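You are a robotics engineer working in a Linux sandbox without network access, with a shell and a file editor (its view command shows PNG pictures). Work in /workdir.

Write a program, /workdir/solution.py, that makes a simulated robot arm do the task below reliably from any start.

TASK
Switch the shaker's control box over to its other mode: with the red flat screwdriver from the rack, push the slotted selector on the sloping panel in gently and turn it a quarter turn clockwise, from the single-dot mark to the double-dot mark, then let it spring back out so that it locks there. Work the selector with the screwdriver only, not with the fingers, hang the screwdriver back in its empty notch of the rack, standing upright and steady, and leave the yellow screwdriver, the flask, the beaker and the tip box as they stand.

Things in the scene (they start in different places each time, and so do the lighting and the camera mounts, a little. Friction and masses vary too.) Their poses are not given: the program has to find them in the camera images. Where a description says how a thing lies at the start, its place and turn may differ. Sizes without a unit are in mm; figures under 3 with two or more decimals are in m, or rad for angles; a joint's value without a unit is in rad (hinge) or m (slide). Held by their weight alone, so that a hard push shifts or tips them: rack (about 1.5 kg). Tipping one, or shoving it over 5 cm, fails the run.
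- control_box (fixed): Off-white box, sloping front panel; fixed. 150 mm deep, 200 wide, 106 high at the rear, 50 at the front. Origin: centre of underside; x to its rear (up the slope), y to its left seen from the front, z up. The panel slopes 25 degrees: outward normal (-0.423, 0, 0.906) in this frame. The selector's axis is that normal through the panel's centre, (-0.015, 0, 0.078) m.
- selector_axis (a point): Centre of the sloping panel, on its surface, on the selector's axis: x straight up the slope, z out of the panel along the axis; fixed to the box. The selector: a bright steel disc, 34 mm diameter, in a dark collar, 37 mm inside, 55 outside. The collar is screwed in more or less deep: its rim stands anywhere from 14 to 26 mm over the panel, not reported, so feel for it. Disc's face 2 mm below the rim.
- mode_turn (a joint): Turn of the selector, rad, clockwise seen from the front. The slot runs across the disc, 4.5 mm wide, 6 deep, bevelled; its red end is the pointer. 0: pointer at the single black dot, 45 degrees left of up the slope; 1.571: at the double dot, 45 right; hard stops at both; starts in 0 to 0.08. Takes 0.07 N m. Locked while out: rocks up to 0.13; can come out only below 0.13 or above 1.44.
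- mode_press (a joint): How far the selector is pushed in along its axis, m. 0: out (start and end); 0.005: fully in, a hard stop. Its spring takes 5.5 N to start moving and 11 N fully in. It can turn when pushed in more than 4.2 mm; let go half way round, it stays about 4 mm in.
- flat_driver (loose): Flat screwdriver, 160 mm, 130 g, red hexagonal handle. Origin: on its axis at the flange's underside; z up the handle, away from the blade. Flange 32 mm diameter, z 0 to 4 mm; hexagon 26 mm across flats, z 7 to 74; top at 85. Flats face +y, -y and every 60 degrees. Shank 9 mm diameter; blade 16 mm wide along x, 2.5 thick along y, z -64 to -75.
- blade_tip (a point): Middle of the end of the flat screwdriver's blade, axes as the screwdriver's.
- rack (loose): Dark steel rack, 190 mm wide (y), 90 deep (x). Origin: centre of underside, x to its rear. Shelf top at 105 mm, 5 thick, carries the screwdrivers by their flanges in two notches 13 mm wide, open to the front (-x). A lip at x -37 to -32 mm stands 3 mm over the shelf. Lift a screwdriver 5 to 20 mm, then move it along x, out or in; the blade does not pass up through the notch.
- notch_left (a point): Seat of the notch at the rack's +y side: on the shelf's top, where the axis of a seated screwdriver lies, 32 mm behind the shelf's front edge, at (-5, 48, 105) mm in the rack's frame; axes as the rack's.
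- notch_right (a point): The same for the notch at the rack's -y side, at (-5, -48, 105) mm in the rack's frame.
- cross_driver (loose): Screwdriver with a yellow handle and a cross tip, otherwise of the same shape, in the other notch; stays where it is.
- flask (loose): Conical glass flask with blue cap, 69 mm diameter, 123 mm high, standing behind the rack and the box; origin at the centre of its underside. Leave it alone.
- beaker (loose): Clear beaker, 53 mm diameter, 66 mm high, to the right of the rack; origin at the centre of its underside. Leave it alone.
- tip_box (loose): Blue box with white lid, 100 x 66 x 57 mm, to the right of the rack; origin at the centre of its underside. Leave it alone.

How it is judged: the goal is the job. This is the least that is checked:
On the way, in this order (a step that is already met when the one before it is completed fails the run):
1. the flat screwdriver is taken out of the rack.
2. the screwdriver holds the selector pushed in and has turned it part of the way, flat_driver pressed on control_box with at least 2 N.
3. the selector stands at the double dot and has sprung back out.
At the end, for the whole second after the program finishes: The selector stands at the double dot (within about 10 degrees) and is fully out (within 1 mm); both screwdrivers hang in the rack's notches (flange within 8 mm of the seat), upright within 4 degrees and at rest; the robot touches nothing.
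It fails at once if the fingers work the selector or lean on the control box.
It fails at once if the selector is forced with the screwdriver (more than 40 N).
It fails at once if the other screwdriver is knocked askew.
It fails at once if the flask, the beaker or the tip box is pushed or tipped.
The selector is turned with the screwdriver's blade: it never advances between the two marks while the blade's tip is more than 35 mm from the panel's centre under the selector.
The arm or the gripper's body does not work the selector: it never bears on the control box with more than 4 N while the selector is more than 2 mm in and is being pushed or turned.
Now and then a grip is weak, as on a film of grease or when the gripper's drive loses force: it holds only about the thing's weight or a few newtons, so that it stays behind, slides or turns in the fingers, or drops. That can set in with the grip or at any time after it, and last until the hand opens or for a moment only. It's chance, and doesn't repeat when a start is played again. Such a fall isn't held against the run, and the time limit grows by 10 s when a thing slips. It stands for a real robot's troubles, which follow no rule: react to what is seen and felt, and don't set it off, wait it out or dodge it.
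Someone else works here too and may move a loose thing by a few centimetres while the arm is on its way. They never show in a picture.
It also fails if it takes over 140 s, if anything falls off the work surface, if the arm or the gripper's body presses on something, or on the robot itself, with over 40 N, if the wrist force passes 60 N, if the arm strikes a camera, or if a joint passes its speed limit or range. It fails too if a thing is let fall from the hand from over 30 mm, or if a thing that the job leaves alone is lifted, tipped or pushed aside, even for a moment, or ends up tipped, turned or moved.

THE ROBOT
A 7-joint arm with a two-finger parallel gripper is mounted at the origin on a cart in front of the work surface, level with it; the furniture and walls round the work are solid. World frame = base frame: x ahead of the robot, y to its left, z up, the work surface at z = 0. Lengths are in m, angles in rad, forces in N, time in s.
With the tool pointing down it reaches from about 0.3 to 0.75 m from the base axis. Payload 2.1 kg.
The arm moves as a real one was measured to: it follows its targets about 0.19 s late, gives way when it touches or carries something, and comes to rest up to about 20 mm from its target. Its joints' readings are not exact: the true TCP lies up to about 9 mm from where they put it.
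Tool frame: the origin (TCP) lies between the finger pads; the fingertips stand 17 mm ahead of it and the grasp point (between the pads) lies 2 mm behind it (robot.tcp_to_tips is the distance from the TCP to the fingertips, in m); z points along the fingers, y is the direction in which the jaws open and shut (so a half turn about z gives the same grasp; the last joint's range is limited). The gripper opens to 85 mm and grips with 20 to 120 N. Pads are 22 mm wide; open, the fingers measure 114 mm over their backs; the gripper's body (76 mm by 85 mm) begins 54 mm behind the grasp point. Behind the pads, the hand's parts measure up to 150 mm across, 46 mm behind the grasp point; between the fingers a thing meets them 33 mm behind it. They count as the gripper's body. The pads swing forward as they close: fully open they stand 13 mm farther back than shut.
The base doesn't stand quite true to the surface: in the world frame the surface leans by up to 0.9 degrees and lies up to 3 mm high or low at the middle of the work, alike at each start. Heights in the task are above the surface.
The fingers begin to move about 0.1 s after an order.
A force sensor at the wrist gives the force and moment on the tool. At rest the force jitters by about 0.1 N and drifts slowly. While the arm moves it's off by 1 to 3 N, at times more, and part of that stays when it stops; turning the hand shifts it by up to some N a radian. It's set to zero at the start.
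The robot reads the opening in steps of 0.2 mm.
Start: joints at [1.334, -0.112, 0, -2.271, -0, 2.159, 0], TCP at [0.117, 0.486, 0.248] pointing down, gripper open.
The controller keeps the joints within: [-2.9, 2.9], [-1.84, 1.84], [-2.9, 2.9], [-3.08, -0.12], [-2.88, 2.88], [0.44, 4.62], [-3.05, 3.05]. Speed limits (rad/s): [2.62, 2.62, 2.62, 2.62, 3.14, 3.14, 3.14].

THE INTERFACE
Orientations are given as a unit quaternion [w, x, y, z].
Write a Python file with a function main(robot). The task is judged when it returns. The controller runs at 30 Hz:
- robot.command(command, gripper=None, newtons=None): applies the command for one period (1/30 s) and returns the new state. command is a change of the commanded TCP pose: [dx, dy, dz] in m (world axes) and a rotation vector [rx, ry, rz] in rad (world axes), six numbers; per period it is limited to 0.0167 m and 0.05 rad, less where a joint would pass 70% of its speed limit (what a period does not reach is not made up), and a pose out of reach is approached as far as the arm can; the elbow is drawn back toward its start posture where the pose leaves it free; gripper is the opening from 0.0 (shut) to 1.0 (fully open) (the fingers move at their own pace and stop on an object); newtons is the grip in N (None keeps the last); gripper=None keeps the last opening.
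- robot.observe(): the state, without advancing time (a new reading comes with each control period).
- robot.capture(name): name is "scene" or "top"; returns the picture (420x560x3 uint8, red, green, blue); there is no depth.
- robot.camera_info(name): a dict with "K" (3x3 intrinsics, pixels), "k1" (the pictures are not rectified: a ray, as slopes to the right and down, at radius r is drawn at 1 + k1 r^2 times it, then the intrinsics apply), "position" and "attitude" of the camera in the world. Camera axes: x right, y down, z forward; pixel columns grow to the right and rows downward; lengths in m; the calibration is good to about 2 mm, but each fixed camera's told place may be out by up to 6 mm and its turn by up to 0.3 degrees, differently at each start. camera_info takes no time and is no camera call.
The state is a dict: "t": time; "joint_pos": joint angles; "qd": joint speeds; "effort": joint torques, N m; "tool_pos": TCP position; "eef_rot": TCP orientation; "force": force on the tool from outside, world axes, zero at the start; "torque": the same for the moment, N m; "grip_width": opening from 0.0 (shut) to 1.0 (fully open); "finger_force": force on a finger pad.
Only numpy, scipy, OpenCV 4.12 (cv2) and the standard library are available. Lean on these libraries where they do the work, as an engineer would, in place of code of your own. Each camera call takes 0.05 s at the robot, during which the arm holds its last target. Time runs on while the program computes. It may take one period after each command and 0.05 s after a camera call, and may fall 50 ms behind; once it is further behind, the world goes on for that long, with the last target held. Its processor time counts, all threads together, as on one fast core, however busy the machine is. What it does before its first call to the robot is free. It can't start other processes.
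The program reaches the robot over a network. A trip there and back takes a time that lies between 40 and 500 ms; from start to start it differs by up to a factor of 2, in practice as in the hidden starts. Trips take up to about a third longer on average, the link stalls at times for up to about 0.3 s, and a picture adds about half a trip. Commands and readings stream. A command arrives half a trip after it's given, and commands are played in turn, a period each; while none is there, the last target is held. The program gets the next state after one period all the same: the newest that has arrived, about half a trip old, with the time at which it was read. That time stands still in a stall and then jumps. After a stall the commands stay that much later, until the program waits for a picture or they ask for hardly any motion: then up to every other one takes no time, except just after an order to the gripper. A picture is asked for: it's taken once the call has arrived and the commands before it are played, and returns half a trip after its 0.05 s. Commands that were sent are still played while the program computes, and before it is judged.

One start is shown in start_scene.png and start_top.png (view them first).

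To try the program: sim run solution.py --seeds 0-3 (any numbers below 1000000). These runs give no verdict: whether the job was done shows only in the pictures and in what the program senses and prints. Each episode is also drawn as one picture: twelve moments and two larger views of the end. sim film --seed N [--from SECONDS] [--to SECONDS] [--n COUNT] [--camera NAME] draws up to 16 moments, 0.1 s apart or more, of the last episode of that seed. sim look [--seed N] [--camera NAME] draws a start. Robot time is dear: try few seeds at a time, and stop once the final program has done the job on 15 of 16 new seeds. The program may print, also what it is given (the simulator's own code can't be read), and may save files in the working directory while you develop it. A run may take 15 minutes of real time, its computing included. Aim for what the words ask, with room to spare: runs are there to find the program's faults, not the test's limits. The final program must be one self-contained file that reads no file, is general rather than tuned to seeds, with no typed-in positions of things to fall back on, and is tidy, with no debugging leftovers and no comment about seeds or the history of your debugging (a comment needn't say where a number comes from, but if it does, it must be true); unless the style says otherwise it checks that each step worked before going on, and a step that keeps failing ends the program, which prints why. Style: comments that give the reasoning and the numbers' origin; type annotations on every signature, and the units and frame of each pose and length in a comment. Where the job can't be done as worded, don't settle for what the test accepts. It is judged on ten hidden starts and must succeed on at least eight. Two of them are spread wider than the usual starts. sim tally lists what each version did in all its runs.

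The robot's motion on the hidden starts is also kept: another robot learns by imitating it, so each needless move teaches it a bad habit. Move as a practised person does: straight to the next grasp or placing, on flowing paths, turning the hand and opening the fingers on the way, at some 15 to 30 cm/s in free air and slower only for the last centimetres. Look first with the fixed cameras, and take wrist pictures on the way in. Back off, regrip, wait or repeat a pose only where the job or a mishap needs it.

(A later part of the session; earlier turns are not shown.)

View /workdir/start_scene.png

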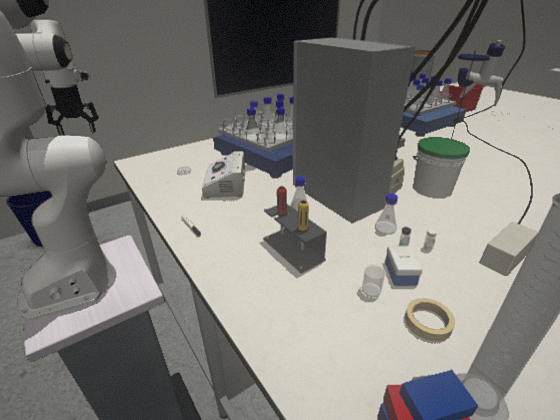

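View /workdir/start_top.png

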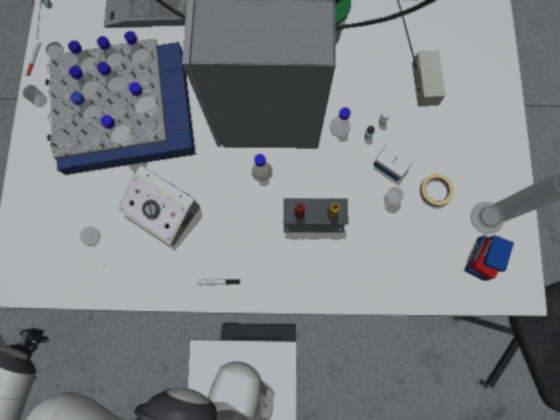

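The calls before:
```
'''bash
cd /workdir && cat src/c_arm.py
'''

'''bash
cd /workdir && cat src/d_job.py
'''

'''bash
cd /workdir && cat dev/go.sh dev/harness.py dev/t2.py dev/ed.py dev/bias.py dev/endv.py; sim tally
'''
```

```text


# ---------------------------------------------------------------- moving the arm

PERIOD = 1 / 30
# The arm behaves as a mass on springs and dampers, at its joints and at its tool, with dry
# friction in the joints (all measured, by fitting that model to logged moves).
JOINT_SPRING = np.diag([80, 35.6, 82, 30.2, 34, 25.3, 12])  # N m/rad
TOOL_SPRING = np.diag([205, 205, 205, 10.5, 10.5, 10.5])  # N/m, then N m/rad
JOINT_DAMPER = np.diag([9.7, 6.5, 7.5, 6.3, 3.4, 3.0, 1.4])  # N m s/rad
TOOL_DAMPER = np.diag([19.5, 19.5, 19.5, 1.4, 1.4, 1.4])  # N s/m, then N m s/rad
JOINT_INERTIA = np.diag([0.20, 0.59, 0.31, 0.30, 0.07, 0.08, 0.03])  # kg m^2
WRIST_MASS = 3.3  # kg, lumped 0.25 m behind the TCP
JOINT_FRICTION = np.array([0.80, 0.83, 0.77, 0.85, 0.83, 0.79, 0.50])  # N m
JOINT_LOAD = np.array([-0.5, -0.12, 0.3, -0.35, -0.19, -0.35, 0.01])  # N m that the drives leave out
TOOL_LOAD = 1.7  # N of weight that the drives leave out
ELBOW_PULL = np.array([0, 1, 1, 1, 1, 1, 0]) * 0.022  # per period, toward the start posture


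def ease(share: float) -> float:
    """Minimum-jerk progress, from 0 to 1, at a share of a move's time."""
    u = min(max(share, 0.0), 1.0)
    return u ** 3 * (10 - 15 * u + 6 * u * u)


def reach_toward(joints: Array, goal: Array) -> tuple[Array, Array]:
    """One period's joint change (rad) toward a tool pose, as the controller makes it, and the Jacobian."""
    tool, jacobian = tool_and_jacobian(joints)
    pull = ELBOW_PULL * (START_JOINTS - joints)
    return pull + np.linalg.pinv(jacobian) @ (gap(goal, tool) - jacobian @ pull), jacobian


def solve_joints(joints: Array, goal: Array) -> Array:
    """Joint angles (rad) that put the tool at a world pose, reached from the given ones."""
    for _ in range(20):
        change = reach_toward(joints, goal)[0]
        joints = joints + change / max(1.0, np.abs(change).max() / 0.5)
        if np.abs(change).max() < 0.02:
            break
    return joints


def posture_for(goal: Array) -> Array | None:
    """Joint angles (rad) with the elbow up for a world tool pose; None if they are near a limit."""
    wrist = carry(goal, (0, 0, -0.26))
    joints = START_JOINTS.copy()
    joints[0] = heading(wrist)
    joints[6] = wrap(joints[0] - heading(goal[:3, 0]))
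    joints = solve_joints(joints, goal)
    joints[6] = wrap(joints[6])
    room = min(np.min(joints - JOINT_RANGE[:, 0]), np.min(JOINT_RANGE[:, 1] - joints))
    reached = np.abs(gap(goal, link_poses(joints)[-1])).max() < 0.002
    clear = 0.25 < np.linalg.norm(wrist[:2]) < 0.68  # m: off the arm's own base, and not at full stretch
    return joints if reached and clear and room > 0.15 else None


class Arm:
    """Makes the tool follow its goal to about a millimetre. All poses here are as the joints read."""

    def __init__(self, robot: Any) -> None:
        self.robot = robot
        self.state = robot.observe()
        self.sent = link_poses(START_JOINTS)[-1]  # the controller's target
        self.goal = self.sent
        self.posture = START_JOINTS.copy()  # the joint angles at the goal
        self.stride = np.zeros(7)  # rad: their last change
        self.trail = deque([self.goal], maxlen=30)  # recent goals, newest last
        self.forces = deque([self.state["force"]], maxlen=6)
        self.moments = deque([self.state["torque"]], maxlen=6)
        self.sliding = np.zeros(7)  # -1 to 1: the way each joint's friction is being overcome
        self.trim = np.zeros(7)  # rad, learnt on top of the model
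        self.payload = 0.0  # N
        self.delay = 0.7  # s from a command to the reading that shows its effect
        self.stale = 0  # periods without a new reading
        self.least_grip = np.inf  # N: the least force on the pads since this was last reset

    @property
    def joints(self) -> Array:
        return np.asarray(self.state["joint_pos"])

    @property
    def tool(self) -> Array:
        return pose(self.state["tool_pos"], Rotation.from_quat(self.state["eef_rot"], scalar_first=True).as_rotvec())

    @property
    def opening(self) -> float:
        """The gap between the pads (m)."""
        return self.state["grip_width"] * FULL_OPENING

    def force(self, count: int = 3) -> Array:
        """Mean of the last readings of the force on the tool (N, world axes)."""
        return np.mean(list(self.forces)[-count:], 0)

    def moment(self, count: int = 3) -> Array:
        """Mean of the last readings of the moment on the tool (N m, world axes)."""
        return np.mean(list(self.moments)[-count:], 0)

    def error(self) -> Array:
        """Gap (m, rad) from the tool to the nearest recent goal: being merely late is no error."""
        tool = self.tool
        recent = np.array(self.trail)[-round(self.delay / PERIOD):]
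        distance = (np.sum((recent[:, :3, 3] - tool[:3, 3]) ** 2, 1)
                    + 0.02 * np.sum((recent[:, :3, :3] - tool[:3, :3]) ** 2, (1, 2)))
        return gap(recent[np.argmin(distance)], tool)

    def step(self, goal: Array, push: Array | None = None, opening: float | None = None,
             newtons: float | None = None) -> None:
        """Command one period toward a tool pose.

        push is the force and moment (N, N m about the TCP, world axes) to exert on a thing being
        touched; while one is given, the thing's resistance is not fought. opening is the pads' gap (m).
        """
        change, jacobian = reach_toward(self.posture, goal)
        # The goal before this one is played now, so that its speed and acceleration are known.
        speed = (change + self.stride) / (2 * PERIOD)
        acceleration = np.clip((change - self.stride) / PERIOD ** 2, -4, 4)
        now, self.goal = self.goal, goal
        self.posture, self.stride = self.posture + change, change
        self.trail.append(goal)
        if push is None:
            error = np.linalg.pinv(jacobian) @ self.error() * (self.stale < 3)
            error -= np.clip(error, -0.001, 0.001)  # a joint this close is left in peace
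            # Friction turns round within a milliradian of travel. Cancelling less than all of it
            # cannot drive a joint past its goal, however late the readings are.
            self.sliding = np.clip(self.sliding + (change + 2.5 * PERIOD * error) / 0.001, -1, 1)
            if np.abs(speed).max() < 0.25:  # in a fast move the errors are of another kind
                self.trim = np.clip(self.trim + 0.9 * PERIOD * np.clip(error, -0.004, 0.004), -0.012, 0.012)
        else:  # whatever is added for a joint that cannot move would end up in the contact
            self.sliding += 0.3 * (np.clip(speed / 0.015, -1, 1) - self.sliding)
        wrist = jacobian[:3] + np.cross(jacobian[3:], -0.25 * goal[:3, 2], axis=0)
        wrench = np.array([0, 0, TOOL_LOAD + self.payload, 0, 0, 0]) + (0 if push is None else push)
        torque = (0.85 * JOINT_FRICTION * self.sliding + JOINT_LOAD + jacobian.T @ wrench
                  + 0.9 * (JOINT_DAMPER + jacobian.T @ TOOL_DAMPER @ jacobian) @ speed
                  + (JOINT_INERTIA + WRIST_MASS * wrist.T @ wrist) @ acceleration)
        offset = np.linalg.solve(JOINT_SPRING + jacobian.T @ TOOL_SPRING @ jacobian, torque)
        command = gap(displaced(now, jacobian @ (offset + self.trim)), self.sent)
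        # Stay inside the controller's limits per period (task), since it does not make up for a cut.
        joint_speed = np.abs(np.linalg.pinv(jacobian) @ command).max() / PERIOD
        command /= max(1.0, np.linalg.norm(command[:3]) / 0.016, np.linalg.norm(command[3:]) / 0.049,
                       joint_speed / 1.6)
        self.sent = displaced(self.sent, command)
        self.read(self.robot.command(command, None if opening is None else opening / FULL_OPENING, newtons))

    def read(self, state: dict) -> None:
        self.stale = self.stale + 1 if state["t"] == self.state["t"] else 0
        self.state = state
        self.least_grip = min(self.least_grip, state["finger_force"])
        if not self.stale:
            self.forces.append(state["force"])
            self.moments.append(state["torque"])

    def wait(self, seconds: float) -> None:
        for _ in range(round(seconds / PERIOD)):
            self.step(self.goal)

    def glide(self, legs: Sequence[tuple[Array, float]], about: Array, opening: float | None = None,
              halt: Callable[[], bool] | None = None) -> bool:
        """Move through (tool pose, mean speed in m/s) legs in one flowing stroke.

        Each leg sets in while the one before dies away, which rounds the corner. The frame about
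        (tool frame) is what travels on the lines. Returns False if halt() cut the move short.
        """
        start = last = self.goal @ about
        strokes, begin, end = [], 0.0, 0.0
        for goal, speed in legs:
            change = gap(goal @ about, last)
            # A turn at a mean 0.7 rad/s peaks just under the controller's 1.5 rad/s.
            distance = np.linalg.norm(change[:3])
            duration = max(distance / speed, np.linalg.norm(change[3:]) / 0.7, np.sqrt(distance / 0.13), 0.25)
            if strokes:
                begin = end - 0.45 * min(duration, strokes[-1][2])
            strokes.append((change, begin, duration))
            last, end = goal @ about, begin + duration
        for time in np.arange(PERIOD, end + PERIOD, PERIOD):
            here = start
            for change, begin, duration in strokes:
                here = displaced(here, change * ease((time - begin) / duration))
            self.step(here @ inverse(about), opening=opening)
            if halt is not None and halt():
                self.brake()
                return False
        return True

    def swing(self, joints: Array, opening: float | None = None, halt: Callable[[], bool] | None = None) -> bool:
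        """Move as if straight to joint angles (rad): a large turn of the hand then stays in their range."""
        start = self.posture
        change = gap(link_poses(joints)[-1], self.goal)
        duration = max(np.abs(joints - start).max() / 0.7, np.linalg.norm(change[3:]) / 0.6,
                       np.linalg.norm(change[:3]) / 0.18, 0.5)
        for time in np.arange(PERIOD, duration + PERIOD, PERIOD):
            self.step(link_poses(start + (joints - start) * ease(time / duration))[-1], opening=opening)
            if halt is not None and halt():
                self.brake()
                return False
        return True

    def brake(self) -> None:
        """Come to rest in a quarter of a second, gently enough for a poorly held thing."""
        stride = gap(self.trail[-1], self.trail[-2])
        for share in np.linspace(1, 0, 8):
            self.step(displaced(self.goal, share * stride))

    def look(self, name: str) -> Picture:
        """Take a picture. The newest reading after it was made at about the same moment."""
        rgb = self.robot.capture(name)
        self.read(self.robot.observe())
        self.trail.extend([self.goal] * 10)  # the queue of commands has run empty meanwhile
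        return Picture(name, self.robot.camera_info(name), rgb, self.joints, self.opening)


class Touch:
    """Presses a point of the screwdriver against something, along -z of a frame (as the joints read it).

    With readings half a second old, steering by the force would hunt. So the force is commanded
    outright through the arm's springs, and the goal is kept just beyond the point of contact.
    """

    def __init__(self, arm: Arm, frame: Array, point: Array, free_force: Array) -> None:
        self.arm, self.frame = arm, frame
        self.point = point  # pose of the touching point in the tool frame
        self.free_force, self.free_moment = free_force, arm.moment(6)  # what the sensor reads untouched
        self.place = self.local(arm.goal)[:3, 3]  # m, in the frame: the point's goal
        self.turn = -heading(self.local(arm.goal)[:3, 0])  # rad, clockwise about the frame's z: its goal
        self.newtons = 0.0

    def local(self, tool: Array) -> Array:
        return inverse(self.frame) @ tool @ self.point

    def tool_at(self, place: Any, turn: float) -> Array:
        return self.frame @ pose(place, (0, 0, -turn)) @ inverse(self.point)

    def where(self) -> Array:
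        """The point's latest place (m, in the frame)."""
        return self.local(self.arm.tool)[:3, 3]

    def turned(self) -> float:
        """The point's latest clockwise turn (rad)."""
        return -heading(self.local(self.arm.tool)[:3, 0])

    def force(self) -> Array:
        """The force on the point (N, the frame's axes)."""
        return (self.arm.force() - self.free_force) @ self.frame[:3, :3]

    def torque(self) -> float:
        """The moment (N m) with which a clockwise turn is resisted."""
        return float((self.arm.moment() - self.free_moment) @ self.frame[:3, 2])

    def step(self) -> None:
        goal = self.tool_at(self.place, self.turn)
        push = -self.newtons * self.frame[:3, 2]
        wrench = np.r_[push, np.cross(goal[:3, :3] @ self.point[:3, 3], push)]
        self.arm.step(goal, wrench if self.newtons > 0.01 else None)

    def ramp(self, seconds: float, until: Callable[[], bool] | None = None, y: float | None = None,
             z: float | None = None, turn: float | None = None, newtons: float | None = None) -> bool:
        """Ease the goal's y, z (m), turn (rad) and push (N) to new values; True if until() ended it."""
        now = (*self.place[1:], self.turn, self.newtons)
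        change = np.array([0 if new is None else new - old for old, new in zip(now, (y, z, turn, newtons))])
        for time in np.arange(0, seconds, PERIOD):
            step = change * (ease((time + PERIOD) / seconds) - ease(time / seconds))
            self.place[1:] += step[:2]
            self.turn, self.newtons = self.turn + step[2], self.newtons + step[3]
            self.step()
            if until is not None and until():
                return True
        return False

    def slide_into_gap(self, ends: Sequence[float]) -> bool:
        """Slide along y to each of ends (m) in turn, until the point sinks 2 mm into a gap."""
        level = self.where()[2]
        self.place[2] = level - 0.001
        for end in ends:
            way = np.sign(end - self.place[1])
            # Held up by a wall, the point lags its goal by 3 mm for each newton.
            while way * (end - self.where()[1]) > 0 and way * (self.place[1] - self.where()[1]) < 0.014:
                self.place[1] += way * 0.008 * PERIOD * (self.arm.stale < 3)
                self.step()
                if self.where()[2] < level - 0.002 and self.force()[2] < 5.5:  # not the disc's spring giving
                    return True
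            self.place[1] = self.where()[1]
        return False
```

```text


# ---------------------------------------------------------------- the job

GRIP = 90.0  # N
WEIGHT = 0.130 * 9.81  # N, of the screwdriver (task)
APPROACH_OPENING = 0.060  # m: 15 mm to spare on each side of the handle
ON_FLATS = (0.0235, 0.0262)  # m of opening: the 26 mm read 24.9 under GRIP, the corners would read 29
# The tool in the screwdriver's frame: the pads cover the hexagon's upper half and the
# handle's top stays 6 mm clear of the palm.
GRASP = pose((0, 0, 0.056), (np.pi, 0, 0))
HOVER = 0.070  # m above the grasp: the fingertips clear the handles' tops by 25 mm
LIFT = 0.012  # m: the middle of the 5 to 20 mm that the rack asks for (task)
OUT = 0.062  # m in front of the seat: the flange is clear of the lip
TRAVEL = 0.19  # m/s, mean speed in free air
TIP_HEIGHT = 0.145  # m, world, of the blade on its way: above all but the yellow handle
SLOT_DEPTH, STROKE = 0.006, 0.005  # m (task)
SLOT_PLAY = 0.126  # rad that the 16 x 2.5 mm blade turns in the 4.5 mm slot before it drives
WIND_UP = 0.075  # rad that pads and handle give while driving (measured)
WRIST_READY = -0.45  # rad of the last joint: from here 90 degrees either way and the quarter turn stay in range
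PRESS = 14.0  # N: the spring's 11 (task) and a margin for the arm's friction
PICK_OPENING = 0.050  # m, round a fallen handle: narrow, for it may lie close to something
SWING_HEIGHT = 0.33  # m, world, of the TCP where the screwdriver can point any way and touch nothing
MISHAPS = 7  # allowed in all
LAST_START = 125.0  # s: no step begun later would end within the 140 s


def lean_of_driver(state: Array) -> Array:
    return state[..., DRIVER][..., 3:5]


class Job:
    def __init__(self, robot: Any) -> None:
        self.arm = Arm(robot)
        self.scene = Scene()
        self.selector = 0.04  # rad, its turn as last seen or felt; starts in 0 to 0.08 (task)
        self.switched = False
        self.misses = 0  # tries at the selector that failed
        self.rehang = False  # the screwdriver must go to its seat before anything else is done with it
        self.blade_misfits = np.zeros(3)  # evidence against each direction of the blade in the hand
        self.grasp_heading = 0.0  # rad, world: of the tool's x at the last grasp from above
        self.way_out: list[tuple[Array, float]] = []  # legs that lead clear of where the tool is

    # ---- helpers

    def as_read(self, tool: Array) -> Array:
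        """The pose that the joints report when the tool truly is at a world pose."""
        return link_poses(solve_joints(self.arm.posture, tool) - self.scene.state[JOINT_ERROR])[-1]

    def in_hand(self) -> Array:
        """The screwdriver's pose in the tool frame."""
        state, joints = self.scene.state, self.arm.joints
        return inverse(hand_pose(state, joints)) @ self.scene.driver_pose(state, joints)

    def off_seat(self, state: Array) -> Array:
        """The screwdriver's flange (m) in the frame of its seat."""
        return (inverse(self.scene.seat_pose(state)) @ self.scene.driver_pose(state, self.arm.joints))[..., :3, 3]

    def look(self, *names: str) -> list[Picture]:
        """Take pictures, the side view last, and correct the hand's pose by them."""
        self.arm.wait(0.2)  # the arm's own lag: it must stand still for the joints to match the picture
        pictures = [self.arm.look(name) for name in (*names, "scene")]
        self.scene.follow_hand(pictures)
        return pictures

    def grip_is_weak(self) -> bool:
        return self.arm.state["finger_force"] < 0.5 * GRIP

    def check_held(self, side_view: Picture) -> bool:
        """Measure the screwdriver in the hand; returns whether it has slipped."""
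        if self.hand_is_empty():
            raise Mishap("the screwdriver has fallen from the hand")
        suspect, self.arm.least_grip = self.arm.least_grip < 0.5 * GRIP, np.inf
        return self.scene.follow_held(side_view, suspect)

    def room(self, tool: Array, opening: float) -> float:
        """Least distance (m) from the hand and wrist, at a world pose and opening (m), to the things around."""
        solids = [*gripper_solids(opening), *WRIST_SOLIDS]
        points = np.vstack([*solids, *((solid + solid[::-1]) / 2 for solid in solids)])
        return self.scene.clearance(carry(tool, points))

    def hand_is_empty(self) -> bool:
        return self.arm.opening < 0.018

    def carry_along(self, legs: Sequence[tuple[Array, float]], limit: float = 8.0) -> None:
        """Glide with the screwdriver; stop if the grip weakens or the force passes limit (N)."""
        arm, weak, free = self.arm, self.grip_is_weak(), self.arm.force(6)

        def trouble() -> bool:
            return self.hand_is_empty() or self.grip_is_weak() > weak or np.linalg.norm(arm.force() - free) > limit

        if not arm.glide(legs, self.in_hand() @ BLADE_TIP, halt=trouble):
            raise Mishap("the grip weakened" if self.grip_is_weak() else "the screwdriver ran into something")

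    def fly(self, goal: Array, speed: float) -> None:
        """Carry the screwdriver to a tool pose (as read) over the box, the rack and the flask."""
        tip = self.in_hand() @ BLADE_TIP
        legs, self.way_out = self.way_out, []
        start = legs[-1][0] if legs else self.arm.goal
        a, b = (start @ tip)[:3, 3], (goal @ tip)[:3, 3]
        line = np.linspace(a, b, 40)[:, :2]
        past_yellow = np.linalg.norm(line - self.scene.yellow_pose(self.scene.state)[:2, 3], axis=1).min()
        height = TIP_HEIGHT if past_yellow > 0.05 else 0.215  # its top is at 0.190 (task)
        if np.linalg.norm((b - a)[:2]) > 0.025:
            if a[2] < height - 0.02:
                legs.append((pose((0, 0, height - a[2])) @ start, 0.15))
            if b[2] < height - 0.02:
                legs.append((pose((0, 0, height - b[2])) @ goal, speed))
                speed = min(speed, 0.12)
        self.carry_along([*legs, (goal, speed)])

    def close_hand(self) -> None:
        """Close on the handle and wait until the grip is felt."""
        arm = self.arm
        for _ in range(45):
            arm.step(arm.goal, opening=0, newtons=GRIP)
            if not self.grip_is_weak():
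                break
        arm.wait(0.1)
        arm.least_grip = np.inf

    def open_hand(self) -> None:
        """Let go. The order travels with the moves, so the fingers' own 0.35 s is all there is to wait."""
        self.arm.payload = 0
        for _ in range(11):
            self.arm.step(self.arm.goal, opening=APPROACH_OPENING)

    # ---- taking the screwdriver from the rack

    def grasp_pose(self, side_view: Picture, near: float) -> Array:
        """World pose of the tool on that pair of the handle's flats which heads its x nearest to near (rad)."""
        scene = self.scene
        driver = scene.driver_pose(scene.state, side_view.joints) @ spin(scene.flat_turn(side_view))
        turn = wrap(near - heading(driver[:3, 0]))
        return driver @ spin(turn - wrap(turn, np.pi / 3)) @ GRASP

    def grasp(self, first_view: Picture) -> None:
        arm, scene = self.arm, self.scene
        above = pose((0, 0, HOVER))
        # The jaws close along the side camera's line of sight. That settles the one direction
        # it cannot measure, and leaves in plain view the ways the handle can sit askew.
        sight = heading(scene.seat_pose(scene.state)[:3, 3] - first_view.told[:3, 3])
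        hover = self.as_read(above @ self.grasp_pose(first_view, sight - np.pi / 2))
        if arm.goal[2, 2] > -0.9:  # the hand leans, after it has picked the screwdriver up
            arm.swing(solve_joints(START_JOINTS * (0, 1, 1, 1, 1, 1, 1), hover), APPROACH_OPENING)
        elif np.linalg.norm(gap(hover, arm.goal)[:3]) > 0.02:
            arm.glide([(hover, TRAVEL * 1.1)], np.eye(4), APPROACH_OPENING)
        pictures = self.look("top")
        moved = scene.follow_rack(pictures)  # someone may have moved it meanwhile
        if not scene.hangs_in_notch(pictures[-1]):
            raise Mishap("the screwdriver is not seen in its notch")
        if np.linalg.norm(scene.state[DRIVER][3:5]) < 0.06:  # a smaller lean is the picture's noise
            scene.belief.constrain(lean_of_driver, 0.002)
        print('moved', moved, scene.state[RACK], scene.state[JOINT_ERROR] * 1e3 - JOINT_OFFSET * 1e3)  #DBG
        goal = self.as_read(self.grasp_pose(pictures[-1], heading(arm.goal[:3, 0])))
        free = arm.force(6)

        def bumped() -> bool:
            return np.linalg.norm(arm.force() - free) > 5

        aside = np.linalg.norm(gap(goal, arm.goal)[:2]) > 0.005
        if not arm.glide([(above @ goal, 0.1)] * int(aside) + [(goal, 0.065)], np.eye(4), APPROACH_OPENING, bumped):
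            raise Mishap("the fingers met something on the way down to the handle")
        self.close_hand()
        print('grip', arm.opening * 1e3, arm.state['finger_force'], arm.force() - free, gap(arm.tool, goal) * 1e3, arm.state['t'])  #DBG
        if self.grip_is_weak() or not ON_FLATS[0] < arm.opening < ON_FLATS[1]:
            raise Mishap("the grip is not firm on the handle's flats")
        self.grasp_heading, self.blade_misfits = heading(goal[:3, 0]), np.zeros(3)
        arm.payload = WEIGHT
        # The pads centre the handle in the tool's y. It still hangs in the notch, which ties
        # the hand's place to the rack's for the way back.
        slack = np.hypot((0.002, 0.0013, 0.0005), self.off_seat(scene.state) / 2)
        offset = self.off_seat(scene.state) * (1, 0, 1)
        scene.held = inverse(GRASP)
        scene.belief.reset(DRIVER, 0, (0.004, 0.0002, 0.004, 0.002, 0.015, 0.005))

        def misfit(state: Array) -> Array:
            return self.off_seat(state) - offset

        scene.belief.constrain(misfit, slack)

    def take_out(self) -> None:
        arm, scene = self.arm, self.scene
        axes = scene.seat_pose(scene.state)[:3, :3]
        self.carry_along([(pose(axes @ (0, 0, LIFT)) @ arm.goal, 0.03)])
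        # A handle that stayed behind would drag the rack along by its lip.
        slipped = self.check_held(self.look()[-1])
        print('lifted', slipped, scene.state[DRIVER] * 1e3, self.off_seat(scene.state) * 1e3, arm.state['finger_force'])  #DBG
        if slipped or self.grip_is_weak():
            raise Mishap("the handle slipped as it was lifted")
        self.carry_along([(pose(axes @ (-OUT, 0, 0)) @ arm.goal, 0.055)], limit=4.0)

    # ---- working the selector

    def blade_tool(self, turn: float) -> Array:
        """World pose of the tool with the blade's tip on the disc's centre, turned (rad) from the single dot."""
        return face_pose(self.scene.state) @ spin(-turn) @ inverse(self.in_hand() @ BLADE_TIP)

    def blade_frame(self) -> Array:
        """The disc's face as the joints read it, x along the slot as it stands now."""
        return self.as_read(self.blade_tool(self.selector)) @ self.in_hand() @ BLADE_TIP

    def choose_blade(self) -> None:
        """Take the likeliest direction of the blade in the hand; among equals, the one that suits the wrist."""
        last = solve_joints(self.arm.posture, self.blade_tool(0))[6]
        sixths = np.arange(6)
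        wrist = np.abs(wrap(last + sixths * np.pi / 3 - WRIST_READY))
        best = int(np.argmin(self.blade_misfits[sixths % 3] + 0.01 * wrist))
        self.scene.held = self.scene.held @ spin(best * np.pi / 3)
        self.blade_misfits = np.roll(self.blade_misfits - self.blade_misfits.min(), -best)

    def line_up(self) -> None:
        """Bring the blade over the selector and find out which way it lies in the hand."""
        scene = self.scene
        self.choose_blade()
        for looks in range(3):
            above = self.blade_frame() @ pose((0, 0, 0.045))
            # Seen from 11 degrees off a flat, the three possible blades are 16, 12 and 8 mm wide.
            view = wrap(heading(carry(inverse(above), scene.backdrop["scene"].told[:3, 3])) - np.pi / 2, np.pi / 3)
            turn = view - np.copysign(np.radians(11), view) * (-1) ** looks
            self.fly(above @ spin(turn) @ inverse(self.in_hand() @ BLADE_TIP), TRAVEL)
            side_view = self.look("top")[-1] if looks == 0 else self.look()[-1]
            if self.check_held(side_view) or self.grip_is_weak():
                raise Mishap("the screwdriver slipped on the way to the box")
            self.blade_misfits += scene.blade_misfits(side_view)
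            print('blade', self.blade_misfits, scene.state[DRIVER] * 1e3, self.arm.state['t'], self.arm.joints[6])  #DBG
            self.choose_blade()
            if self.blade_misfits[1:].min() > 6:
                break

    def find_slot(self, touch: Touch) -> float:
        """Lower the blade into the slot, feeling for it if need be; returns the face's height (m) when out."""
        sunk = 0.004 if 0.13 < self.selector < 1.44 else 0.0  # left half way, it stays in (task)

        def in_slot() -> bool:
            return touch.where()[2] < -sunk - 0.0035 and touch.force()[2] < 5.5

        def landed() -> bool:
            return in_slot() or touch.force()[2] > 2.5 or self.hand_is_empty()

        if not (touch.ramp(0.9, landed, z=-sunk - SLOT_DEPTH) or touch.ramp(1.5, landed, z=-sunk - 0.009)):
            raise Mishap("the blade does not reach the disc")
        print('landed', touch.where() * 1e3, touch.force(), self.arm.state['t'])  #DBG
        level = touch.where()[2] + sunk
        if in_slot() or touch.ramp(0.4, in_slot, z=level - sunk - 0.001, newtons=4):
            return 0.0
        if not touch.slide_into_gap(np.copysign(0.006, touch.force()[1]) * np.array([1, -1])):
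            self.blade_misfits[0] += 12  # as telling as a fair picture
            raise Mishap("the blade does not find the slot")
        print('drop', touch.where() * 1e3, touch.place * 1e3, touch.force(), self.arm.state['t'])  #DBG
        return level

    def press_and_turn(self, touch: Touch, level: float) -> None:
        """Push the selector in and turn it up to its stop. touch.turn counts from where the slot stood."""
        arm = self.arm
        bottom = level - SLOT_DEPTH - STROKE
        torques: list[float] = []

        def pressed() -> bool:
            return touch.where()[2] < bottom + 0.003 and touch.force()[2] > 11.5

        def resisted() -> bool:
            force = touch.force()[2]
            if arm.stale < 3 and not PRESS - 1.5 < force < PRESS + 2.5:  # a slow correction of the push
                touch.newtons = float(np.clip(touch.newtons + PERIOD * 0.8 * (PRESS - force), 8, 20))
            torques.append(touch.torque())
            return torques[-1] > 0.2 or self.hand_is_empty()  # it takes 0.07 N m (task)

        touch.place[1] = touch.where()[1]
        touch.ramp(0.7, z=bottom, newtons=PRESS)
        if not (touch.ramp(0.8, pressed) or touch.ramp(1.5, pressed, turn=0.08, newtons=PRESS + 5)):
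            raise Mishap("the selector does not go in with the blade in its slot")
        print('pressed', touch.where() * 1e3, touch.force(), arm.state['t'])  #DBG
< truncated lines 274-283 >
...selector = float(np.clip(start + touch.turn - SLOT_PLAY - WIND_UP, start, np.pi / 2))

    def let_spring_out(self, touch: Touch) -> bool:
        """Ease off; returns whether the spring followed the blade all the way out."""
        pushing = [touch.where()[2]]  # heights at which the spring, 5.5 N at least (task), was felt

        def free() -> bool:
            if touch.force()[2] > 3.5:
                pushing.append(touch.where()[2])
            return touch.where()[2] > min(pushing) + STROKE + 0.001

        # Turning back by half the play keeps the blade from binding in the slot.
        touch.ramp(0.9, free, z=pushing[0] + STROKE + 0.001, turn=touch.turn - SLOT_PLAY / 2, newtons=0)
        touch.ramp(1.0, free, z=pushing[0] + STROKE + SLOT_DEPTH + 0.008)
        print('released', (max(pushing) - min(pushing)) * 1e3, touch.where() * 1e3, self.arm.state['t'])  #DBG
        return max(pushing) - min(pushing) > STROKE / 2 + 0.0005  # stuck half way it follows by 1 mm only

    def switch(self) -> None:
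        arm = self.arm
        self.line_up()
        tip = self.in_hand() @ BLADE_TIP
        frame = self.blade_frame()
        self.carry_along([(frame @ pose((0, 0, 0.006)) @ inverse(tip), 0.045)])
        touch = Touch(arm, frame, tip, arm.force(6))
        try:
            self.press_and_turn(touch, self.find_slot(touch))
            if not self.let_spring_out(touch) or self.selector < 1.44:
                raise Mishap("the selector has not locked at the double dot")
            self.switched = True
            self.way_out = [(touch.tool_at((*touch.place[:2], 0.035), touch.turn), 0.06)]
        except Mishap:
            self.misses += 1
            touch.ramp(0.6, newtons=0)
            touch.ramp(1.2, z=0.045)
            raise

    # ---- hanging it back

    def tool_over_seat(self, offset: Sequence[float], turn: float) -> Array:
        """World pose of the tool with the screwdriver upright, turned (rad), at offset (m) from its seat."""
        return self.scene.seat_pose(self.scene.state) @ pose(offset, (0, 0, turn)) @ inverse(self.in_hand())

    def hanging_turn(self) -> float:
        """The screwdriver's turn (rad) in the notch; it is free, and so chosen for the hand's sake."""
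        if self.in_hand()[2, 2] < -0.94:  # held straight: as it was taken, so that the errors repeat
            return wrap(self.grasp_heading - heading(self.tool_over_seat((0, 0, 0), 0)[:3, 0]))
        best = (np.inf, 0.0)
        for turn in np.arange(-np.pi, np.pi, np.pi / 8):
            tools = [self.tool_over_seat(offset, turn) for offset in ((0, 0, 0), (-OUT, 0, LIFT), (-OUT, 0, 0.19))]
            if min(self.room(tool, APPROACH_OPENING) for tool in tools[:2]) > 0.006:
                postures = [posture_for(tool) for tool in tools]
                if all(joints is not None for joints in postures):
                    best = min(best, (np.abs(postures[0] - START_JOINTS)[1:] @ (1, 1, 1, 1, 1, 0.5), turn))
        if best[0] == np.inf:
            raise Failure("the screwdriver is held so askew that the hand cannot bring it to its notch")
        return best[1]

    def hang(self) -> None:
        arm, scene = self.arm, self.scene
        if scene.driver_pose(scene.state, arm.joints)[2, 2] < 0.7:
            self.stand_up()
        turn = self.hanging_turn()

        def at(x: float, z: float) -> Array:
            return self.as_read(self.tool_over_seat((x, 0, z), turn))

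        x, y, z = self.off_seat(scene.state)
        if not (x > -0.040 and abs(y) < 0.008 and z < 0.03):  # its shank is not in the notch already
            self.fly(at(-OUT, LIFT), TRAVEL)
            top, side_view = self.look("top")
            slipped = self.check_held(side_view)
            moved = scene.follow_rack([top, side_view])
            seen = scene.selector_turn(top)
            print('front', slipped, moved, seen, scene.state[DRIVER] * 1e3, self.off_seat(scene.state) * 1e3, arm.state['t'])  #DBG
            if seen is not None and self.switched and seen < 1.3:
                self.selector, self.switched = seen, False
                self.misses += 1
                raise Mishap("the selector is seen not to stand at the double dot")
            if seen is not None and not self.switched and abs(seen - self.selector) > 0.08:
                self.selector = seen
            self.enter_notch(turn)
        self.set_down(at(-0.002, 0.003), at(-0.002, -0.0015))

    def enter_notch(self, turn: float) -> None:
        """Move the shank into the notch, feeling for the opening if it meets the shelf's edge."""
        arm, scene = self.arm, self.scene
        seat = self.as_read(self.tool_over_seat((0, 0, LIFT), turn)) @ self.in_hand() @ spin(-turn)
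        facing = pose((0, 0, -LIFT), (0, -np.pi / 2, 0))  # at the shelf's height, z out of the rack's front
        touch = Touch(arm, seat @ facing, self.in_hand() @ spin(-turn) @ facing, arm.force(6))
        ready = touch.tool_at((0, 0, min(touch.place[2], OUT)), 0)
        if np.linalg.norm(gap(ready, arm.goal) * (1, 1, 1, 0.1, 0.1, 0.1)) > 0.005:
            ready = touch.tool_at((0, 0, OUT), 0)
            self.carry_along([(ready, 0.05)])
            arm.wait(0.3)

        def blocked() -> bool:
            return touch.force()[2] > 2.5 or self.hand_is_empty()

        if not arm.glide([(touch.tool_at((0, 0, 0.045), 0), 0.035), (touch.tool_at((0, 0, 0.002), 0), 0.03)],
                         touch.point, halt=blocked):
            if self.hand_is_empty():
                raise Mishap("the screwdriver fell at the rack")
            print('blocked', touch.where() * 1e3, touch.force(), arm.state['t'])  #DBG
            way = 1 if touch.force()[1] > 0 else -1  # a corner of the notch pushes the shank toward the opening
            touch.place, touch.turn = touch.local(arm.goal)[:3, 3], 0.0
            touch.ramp(0.4, z=touch.where()[2], newtons=1.5)  # a few newtons more would shove the rack
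            touch.ramp(0.5)
            if touch.where()[2] > 0.028 and not touch.slide_into_gap((way * 0.007, -way * 0.007)):
                touch.ramp(1.0, z=OUT, newtons=0)
                raise Mishap("the shank does not find the notch")
            touch.ramp(0.8, y=touch.where()[1], z=min(touch.where()[2], 0.02), newtons=0)
            scene.follow_rack(self.look())

            def off_centre(state: Array) -> Array:
                return self.off_seat(state)[..., 1:2]

            scene.belief.constrain(off_centre, 0.001)

    def set_down(self, over: Array, seated: Array) -> None:
        """Lower the flange on to the shelf through two tool poses (as read), let go and check."""
        arm, scene = self.arm, self.scene
        lifted = pose((0, 0, LIFT - 0.003)) @ over
        legs = [(over, 0.025), (seated, 0.008)]
        if np.linalg.norm(gap(lifted, arm.goal)[:2]) > 0.004:
            legs = [(pose((*(arm.goal - lifted)[:2, 3], 0)) @ lifted, 0.03), (lifted, 0.03)] + legs
        arm.glide(legs, self.in_hand())
        free = arm.force(6)  # still from before the flange arrived
        for _ in range(40):
            arm.step(pose((0, 0, -0.003 * PERIOD)) @ arm.goal)
            if (arm.force() - free)[2] > 0.8:
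                break
        offset = self.off_seat(scene.state)
        print('set', offset * 1e3, arm.force() - free, arm.state['t'])  #DBG
        if np.linalg.norm(offset) > 0.012:
            raise Mishap("the screwdriver has not reached its seat")
        self.open_hand()
        self.withdraw()
        scene.seat_driver()
        pictures = self.look()
        scene.follow_rack(pictures)
        self.check_seated(pictures[-1])

    def withdraw(self) -> None:
        """Take the open hand back along its fingers, until it hovers over the handles."""
        arm = self.arm
        back = arm.goal @ pose((0, 0, -HOVER))
        rise = max(SEAT[2] + GRASP[2, 3] + HOVER - back[2, 3], 0)
        arm.glide([(back, 0.09)] + [(pose((0, 0, rise)) @ back, 0.12)] * int(rise > 0.012), np.eye(4), APPROACH_OPENING)

    def check_seated(self, side_view: Picture) -> None:
        scene = self.scene
        if not scene.hangs_in_notch(side_view):
            raise Mishap("the screwdriver is not seen in its notch")
        error = scene.state[DRIVER]
        print('seated', error * 1e3, self.arm.state['t'])  #DBG
        self.rehang = np.linalg.norm(error[:3]) > 0.007 or np.linalg.norm(error[3:5]) > np.radians(3.5)

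    # ---- after a mishap

    def fallen_grasp(self) -> tuple[Array, Array]:
        """World pose of the tool on the fallen screwdriver, and the joints (rad) for that pose raised to SWING_HEIGHT.

        The hand leans toward the handle's top, so that it need not lie level to hold it upright.
        """
        driver = self.scene.driver_pose(self.scene.state, self.arm.joints)
        axis = driver[:3, 2]
        across = np.cross((0, 0, 1), axis) / np.linalg.norm(axis[:2])
        up = np.cross(axis, across)
        options = []
        for lean in np.radians([45, 35, 25]):
            ahead = -np.cos(lean) * up - np.sin(lean) * axis
            for along in (0.040, 0.056, 0.026):
                for jaws in (across, -across):
                    tool = pose(carry(driver, (0, 0, along)) + 0.009 * up)  # the pads' corners just clear the bench
                    tool[:3, :3] = np.c_[np.cross(jaws, ahead), jaws, ahead]
                    high = posture_for(pose((0, 0, SWING_HEIGHT - tool[2, 3])) @ tool)
                    if high is not None and posture_for(tool) is not None:
                        room = min(self.room(pose((0, 0, z)) @ tool, PICK_OPENING) for z in (0, 0.03, 0.06, 0.1))
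                        merit = 200 * min(room, 0.008) + lean - 5 * abs(along - 0.040) - 0.02 * abs(high[6])
                        options += [(merit, tool, high)] * (room > 0)
        if not options:
            raise Failure("the screwdriver has fallen where the hand cannot get at it")
        return options[int(np.argmax([option[0] for option in options]))][1:]

    def pick_up(self) -> None:
        """Take the fallen screwdriver from the bench and bring it upright in front of its notch."""
        arm, scene = self.arm, self.scene
        tool, high = self.fallen_grasp()
        arm.swing(high, PICK_OPENING)
        goal, free = self.as_read(tool), arm.force(6)

        def bumped() -> bool:
            return np.linalg.norm(arm.force() - free) > 6

        if not arm.glide([(pose((0, 0, 0.025)) @ goal, 0.15), (goal, 0.025)], np.eye(4), halt=bumped):
            if arm.tool[2, 3] > goal[2, 3] + 0.008:
                raise Mishap("the hand met something on the way down to the fallen screwdriver")
            arm.glide([(pose((0, 0, 0.002)) @ arm.tool, 0.03)], np.eye(4))
        self.close_hand()
        print('picked', arm.opening, arm.state['finger_force'], arm.force() - free, gap(arm.tool, goal) * 1e3, arm.state['t'])  #DBG
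        if self.grip_is_weak() or not 0.022 < arm.opening < 0.033:
            raise Mishap("the fingers missed the fallen screwdriver")
        held = inverse(hand_pose(scene.state, arm.joints)) @ scene.driver_pose(scene.state, arm.joints)
        scene.held = pose((0, -carry(held, (0, 0, 0.04))[1], 0)) @ held  # centred between the pads
        scene.lying = None
        scene.belief.reset(DRIVER, 0, (0.003, 0.0005, 0.003, 0.01, 0.05, 0.01))
        arm.payload, self.rehang = WEIGHT, True

    def stand_up(self) -> None:
        """Raise a screwdriver that is held aslant and swing it upright, high over the front of its notch."""
        arm = self.arm
        self.carry_along([(pose((0, 0, SWING_HEIGHT - arm.goal[2, 3])) @ arm.goal, 0.15)])
        if not arm.swing(posture_for(self.tool_over_seat((-OUT, 0, 0.19), self.hanging_turn())), halt=self.hand_is_empty):
            raise Mishap("the screwdriver has fallen from the hand")

    def take_stock(self) -> None:
        """Find out where the screwdriver is now."""
        arm, scene = self.arm, self.scene
        self.way_out = []
        if scene.held is not None:
            pictures = self.look()
            if not self.hand_is_empty():
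                self.check_held(pictures[-1])
                scene.follow_rack(pictures)
                slip = scene.state[DRIVER]
                in_rack = np.linalg.norm(self.off_seat(scene.state)[:2]) < 0.040
                self.rehang |= bool(self.grip_is_weak() or in_rack or abs(slip[2]) > 0.012 or abs(slip[4]) > 0.1)
                print('stock', slip * 1e3, self.off_seat(scene.state) * 1e3, arm.state['finger_force'], self.rehang)  #DBG
                return
        self.open_hand()
        if arm.goal[2, 3] < SEAT[2] + GRASP[2, 3] + HOVER - 0.012:
            self.withdraw()
        scene.seat_driver()
        for _ in range(2):
            top, side_view = self.look("top")
            scene.follow_rack([top, side_view])
            if scene.hangs_in_notch(side_view):
                self.check_seated(side_view)
                return
            if scene.find_fallen(top, side_view):
                return
            scene.seat_driver()
            arm.swing(START_JOINTS * (0.7, 1, 1, 0.93, 1, 0.93, 1))  # the arm may be hiding it
        raise Failure("the red screwdriver has fallen out of sight")

    # ---- the whole

    def run(self) -> None:
        scene = self.scene
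        top, side_view = self.arm.look("top"), self.arm.look("scene")
        scene.survey(top, side_view)
        print('selector', scene.selector_turn(top), scene.side, scene.state[BOX])  #DBG
        troubles: list[str] = []
        confused = False
        while True:
            finished = self.switched or self.misses >= 4
            try:
                if confused:
                    confused = False
                    self.take_stock()
                elif scene.lying is not None:
                    self.pick_up()
                elif scene.held is None:
                    if finished and not self.rehang:
                        break
                    self.grasp(side_view)
                    if not finished:
                        self.rehang = False
                        self.take_out()
                elif finished or self.rehang:
                    self.hang()
                else:
                    self.switch()
            except Mishap as mishap:
                print(f"{self.arm.state['t']:.1f} s: {mishap}")
                troubles.append(str(mishap))
                confused = True
            if len(troubles) > MISHAPS or (confused and self.arm.state["t"] > LAST_START):
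                raise Failure(f"too many mishaps, the last: {troubles[-1]}")
        if not self.switched:
            raise Failure("the selector could not be switched; the screwdriver hangs in the rack again")


def main(robot: Any) -> None:
    cv2.setNumThreads(1)
    try:
        Job(robot).run()
        print("The selector is locked at the double dot and the screwdriver hangs in its notch.")
    except Failure as failure:
        print("Stopped:", failure)
```

```text
#!/bin/bash
# go.sh program seeds tag
cd /workdir; cat src/*.py > solution.py
sim run $1 --seeds $2 > o.txt; cat o.txt
python3 - $3 <<'P'
import re,os,sys
for s,k in re.findall(r'seed (\d+): (?:(?!\nseed ).)*?ID (\d+)',open('o.txt').read(),re.S):
    if os.path.exists('data/r_%s.pkl'%k): os.rename('data/r_%s.pkl'%k,'data/%s_%d.pkl'%(sys.argv[1],int(s)))
P
import pickle,time,traceback,types,sys,numpy as np
def load():
    m=types.ModuleType('solution'); sys.modules['solution']=m
    exec(compile(open('/workdir/solution.py').read(),'solution.py','exec'),m.__dict__); return m
def run(robot,S,body):
    D=dict(log=[],pics=[],marks=[],info={n:robot.camera_info(n) for n in ('scene','top')})
    key='%06d'%(abs(D['info']['top']['position'][1])*1e8%1e6); print('ID',key)
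    step,look=S.Arm.step,S.Arm.look
    def step2(self,goal,*a,**k):
        step(self,goal,*a,**k); D['log'].append((goal,self.sent,self.state,self.sliding,self.trim.copy()))
    def look2(self,name):
        class R:
            def __getattr__(s,n): return getattr(robot,n)
            def capture(s,n): s.rgb=robot.capture(n); return s.rgb
        r=R(); old=self.robot; self.robot=r; p=look(self,name); self.robot=old
        J=D.get('job'); sc=J.scene if J else None
        D['pics'].append(dict(name=name,rgb=r.rgb,state=self.state,n=len(D['log']),scene=sc and {**sc.__dict__,'belief':(sc.belief.mean.copy(),sc.belief.cov.copy()),'backdrop':None})); return p
    S.Arm.step,S.Arm.look=step2,look2
    try: body(D)
    except Exception: print(traceback.format_exc())
    D.pop('job',None); pickle.dump(D,open('/workdir/data/r_%s.pkl'%key,'wb'))
import numpy as np, types
H=types.ModuleType('H'); exec(open('/workdir/dev/harness.py').read(),H.__dict__)
S=H.load(); np.set_printoptions(precision=2,suppress=True,linewidth=200)
def main(robot):
    def body(D):
        init=S.Job.__init__
        def init2(self,r): init(self,r); D['job']=self
        S.Job.__init__=init2
        tstep=S.Touch.step; D['touch']=[]
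        def tstep2(self,*a,**k):
            tstep(self,*a,**k); D['touch'].append(np.r_[self.arm.state['t'],self.where(),self.place,self.force(),self.turned(),self.turn,self.torque(),self.newtons])
        S.Touch.step=tstep2
        S.main(robot)
    H.run(robot,S,body)
def edit(fn,*pairs):
    s=open(fn).read()
    for o,n in zip(pairs[::2],pairs[1::2]):
        assert s.count(o)==1,(o,s.count(o)); s=s.replace(o,n)
    open(fn,'w').write(s)
def between(fn,a,b,n):
    s=open(fn).read(); i=s.index(a); j=s.index(b,i) if b else len(s); open(fn,'w').write(s[:i]+n+s[j:])
from lib import *
from pv import pics
import copy
def felt(s,D):
    T=np.array(D['touch']); Q={l[2]['t']:l[2]['joint_pos'] for l in D['log']}
    k=(T[:,10]>.3)&(T[:,10]<1.65)&(T[:,9]>10)&(T[:,13]>10); A=[];b=[];z=[]
    for t in T[k,0]:
        M=S.inverse(S.face_pose(s.state))@s.driver_pose(s.state,Q[t])@S.BLADE_TIP; th=-S.wrap(-np.interp(t,T[k,0],T[k,10])-.04+.15)
        n=np.array([np.sin(th),np.cos(th)]); A.append(n); b.append(n@M[:2,3]); z.append(M[2,3]+.011)
    return np.r_[np.linalg.lstsq(np.array(A),np.array(b),rcond=None)[0],np.mean(z)]*1e3
R=[]
for f in sys.argv[1:]:
    D=pickle.load(open('data/%s.pkl'%f,'rb')); P=pics(f); t0=D['touch'][0][0]; i=max(i for i,p in enumerate(P) if p.t<t0 and p.name=='top')+1
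    out=[]
    for v in range(6):
        s=copy.deepcopy(P[i].scene); s.backdrop={'top':P[0],'scene':P[1]}; p=P[i]
        if v>=1: S.absorb(s.belief,[s.hand_sighting(p,4)],2)
        if v>=2: S.absorb(s.belief,[s.hand_sighting(P[i-1],4)],2)
        if v==3: S.absorb(s.belief,[s.handle_sighting(p,1)],2)
        if v>=4: S.absorb(s.belief,[s.handle_sighting(p,1),s.shank_sighting(p,1)],2)
        if v==5: S.absorb(s.belief,[s.box_sighting(p,1),s.box_sighting(P[i-1],1)],2)
        out.append(felt(s,D))
    print(f,*[o.round(1) for o in out]); R.append(out)
print('mean',*np.mean(R,0).round(1)); print('std ',*np.std(R,0).round(1))
from lib import *
from pv import pics
ims=[]
for f in sys.argv[1:]:
    P=pics(f); tp=[p for p in P if p.name=='top'][-1]; s=P[-1].scene; x=s.state
    sh=S.Shape(lambda x:S.face_pose(x)@S.spin(-np.pi/2),[S.block((-.028,.028),(-.0001,.0001),(0,))],'dark')
    ims+=[overlay(tp,x,[],S.face_pose(x)[:3,3],16,10,1),overlay(tp,x,[S.Sighting(tp,[sh],[],0)],S.face_pose(x)[:3,3],16,10,1),overlay(P[-1],x,[],S.seat_pose(x)[:3,3] if 0 else s.seat_pose(x)[:3,3],40,4,.7)]
    cv2.putText(ims[-3],f,(5,20),0,.7,(0,0,255),2)
cv2.imwrite('pics/m.png',mont(ims,6))
version 1, dev/grab.py: 2 runs, on seeds 0-1; peak wrist force 0 N, highest fall 0 mm, largest shift of a thing to be left alone 0 mm
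version 2, dev/sysid.py: 2 runs, on seeds 2-3; peak wrist force 1 N, highest fall 0 mm, largest shift of a thing to be left alone 0 mm
version 3, dev/grab.py: 20 runs, on seeds 0-19; peak wrist force 0 N, highest fall 0 mm, largest shift of a thing to be left alone 1 mm
version 4, dev/sysid2.py: 1 runs, on seeds 3; peak wrist force 1 N, highest fall 0 mm, largest shift of a thing to be left alone 0 mm
version 5, dev/t1.py: 2 runs, on seeds 0-1; peak wrist force 11 N, highest fall 25 mm, largest shift of a thing to be left alone 152 mm
version 6, dev/t2.py: 2 runs, on seeds 1-2; peak wrist force 21 N, highest fall 0 mm, largest shift of a thing to be left alone 0 mm
version 7, dev/t3.py: 2 runs, on seeds 13-14; peak wrist force 2 N, highest fall 0 mm, largest shift of a thing to be left alone 1 mm
version 8, dev/t2.py: 10 runs, on seeds 3-12; peak wrist force 28 N, highest fall 66 mm, largest shift of a thing to be left alone 114 mm
The program as it stands hasn't run.
```

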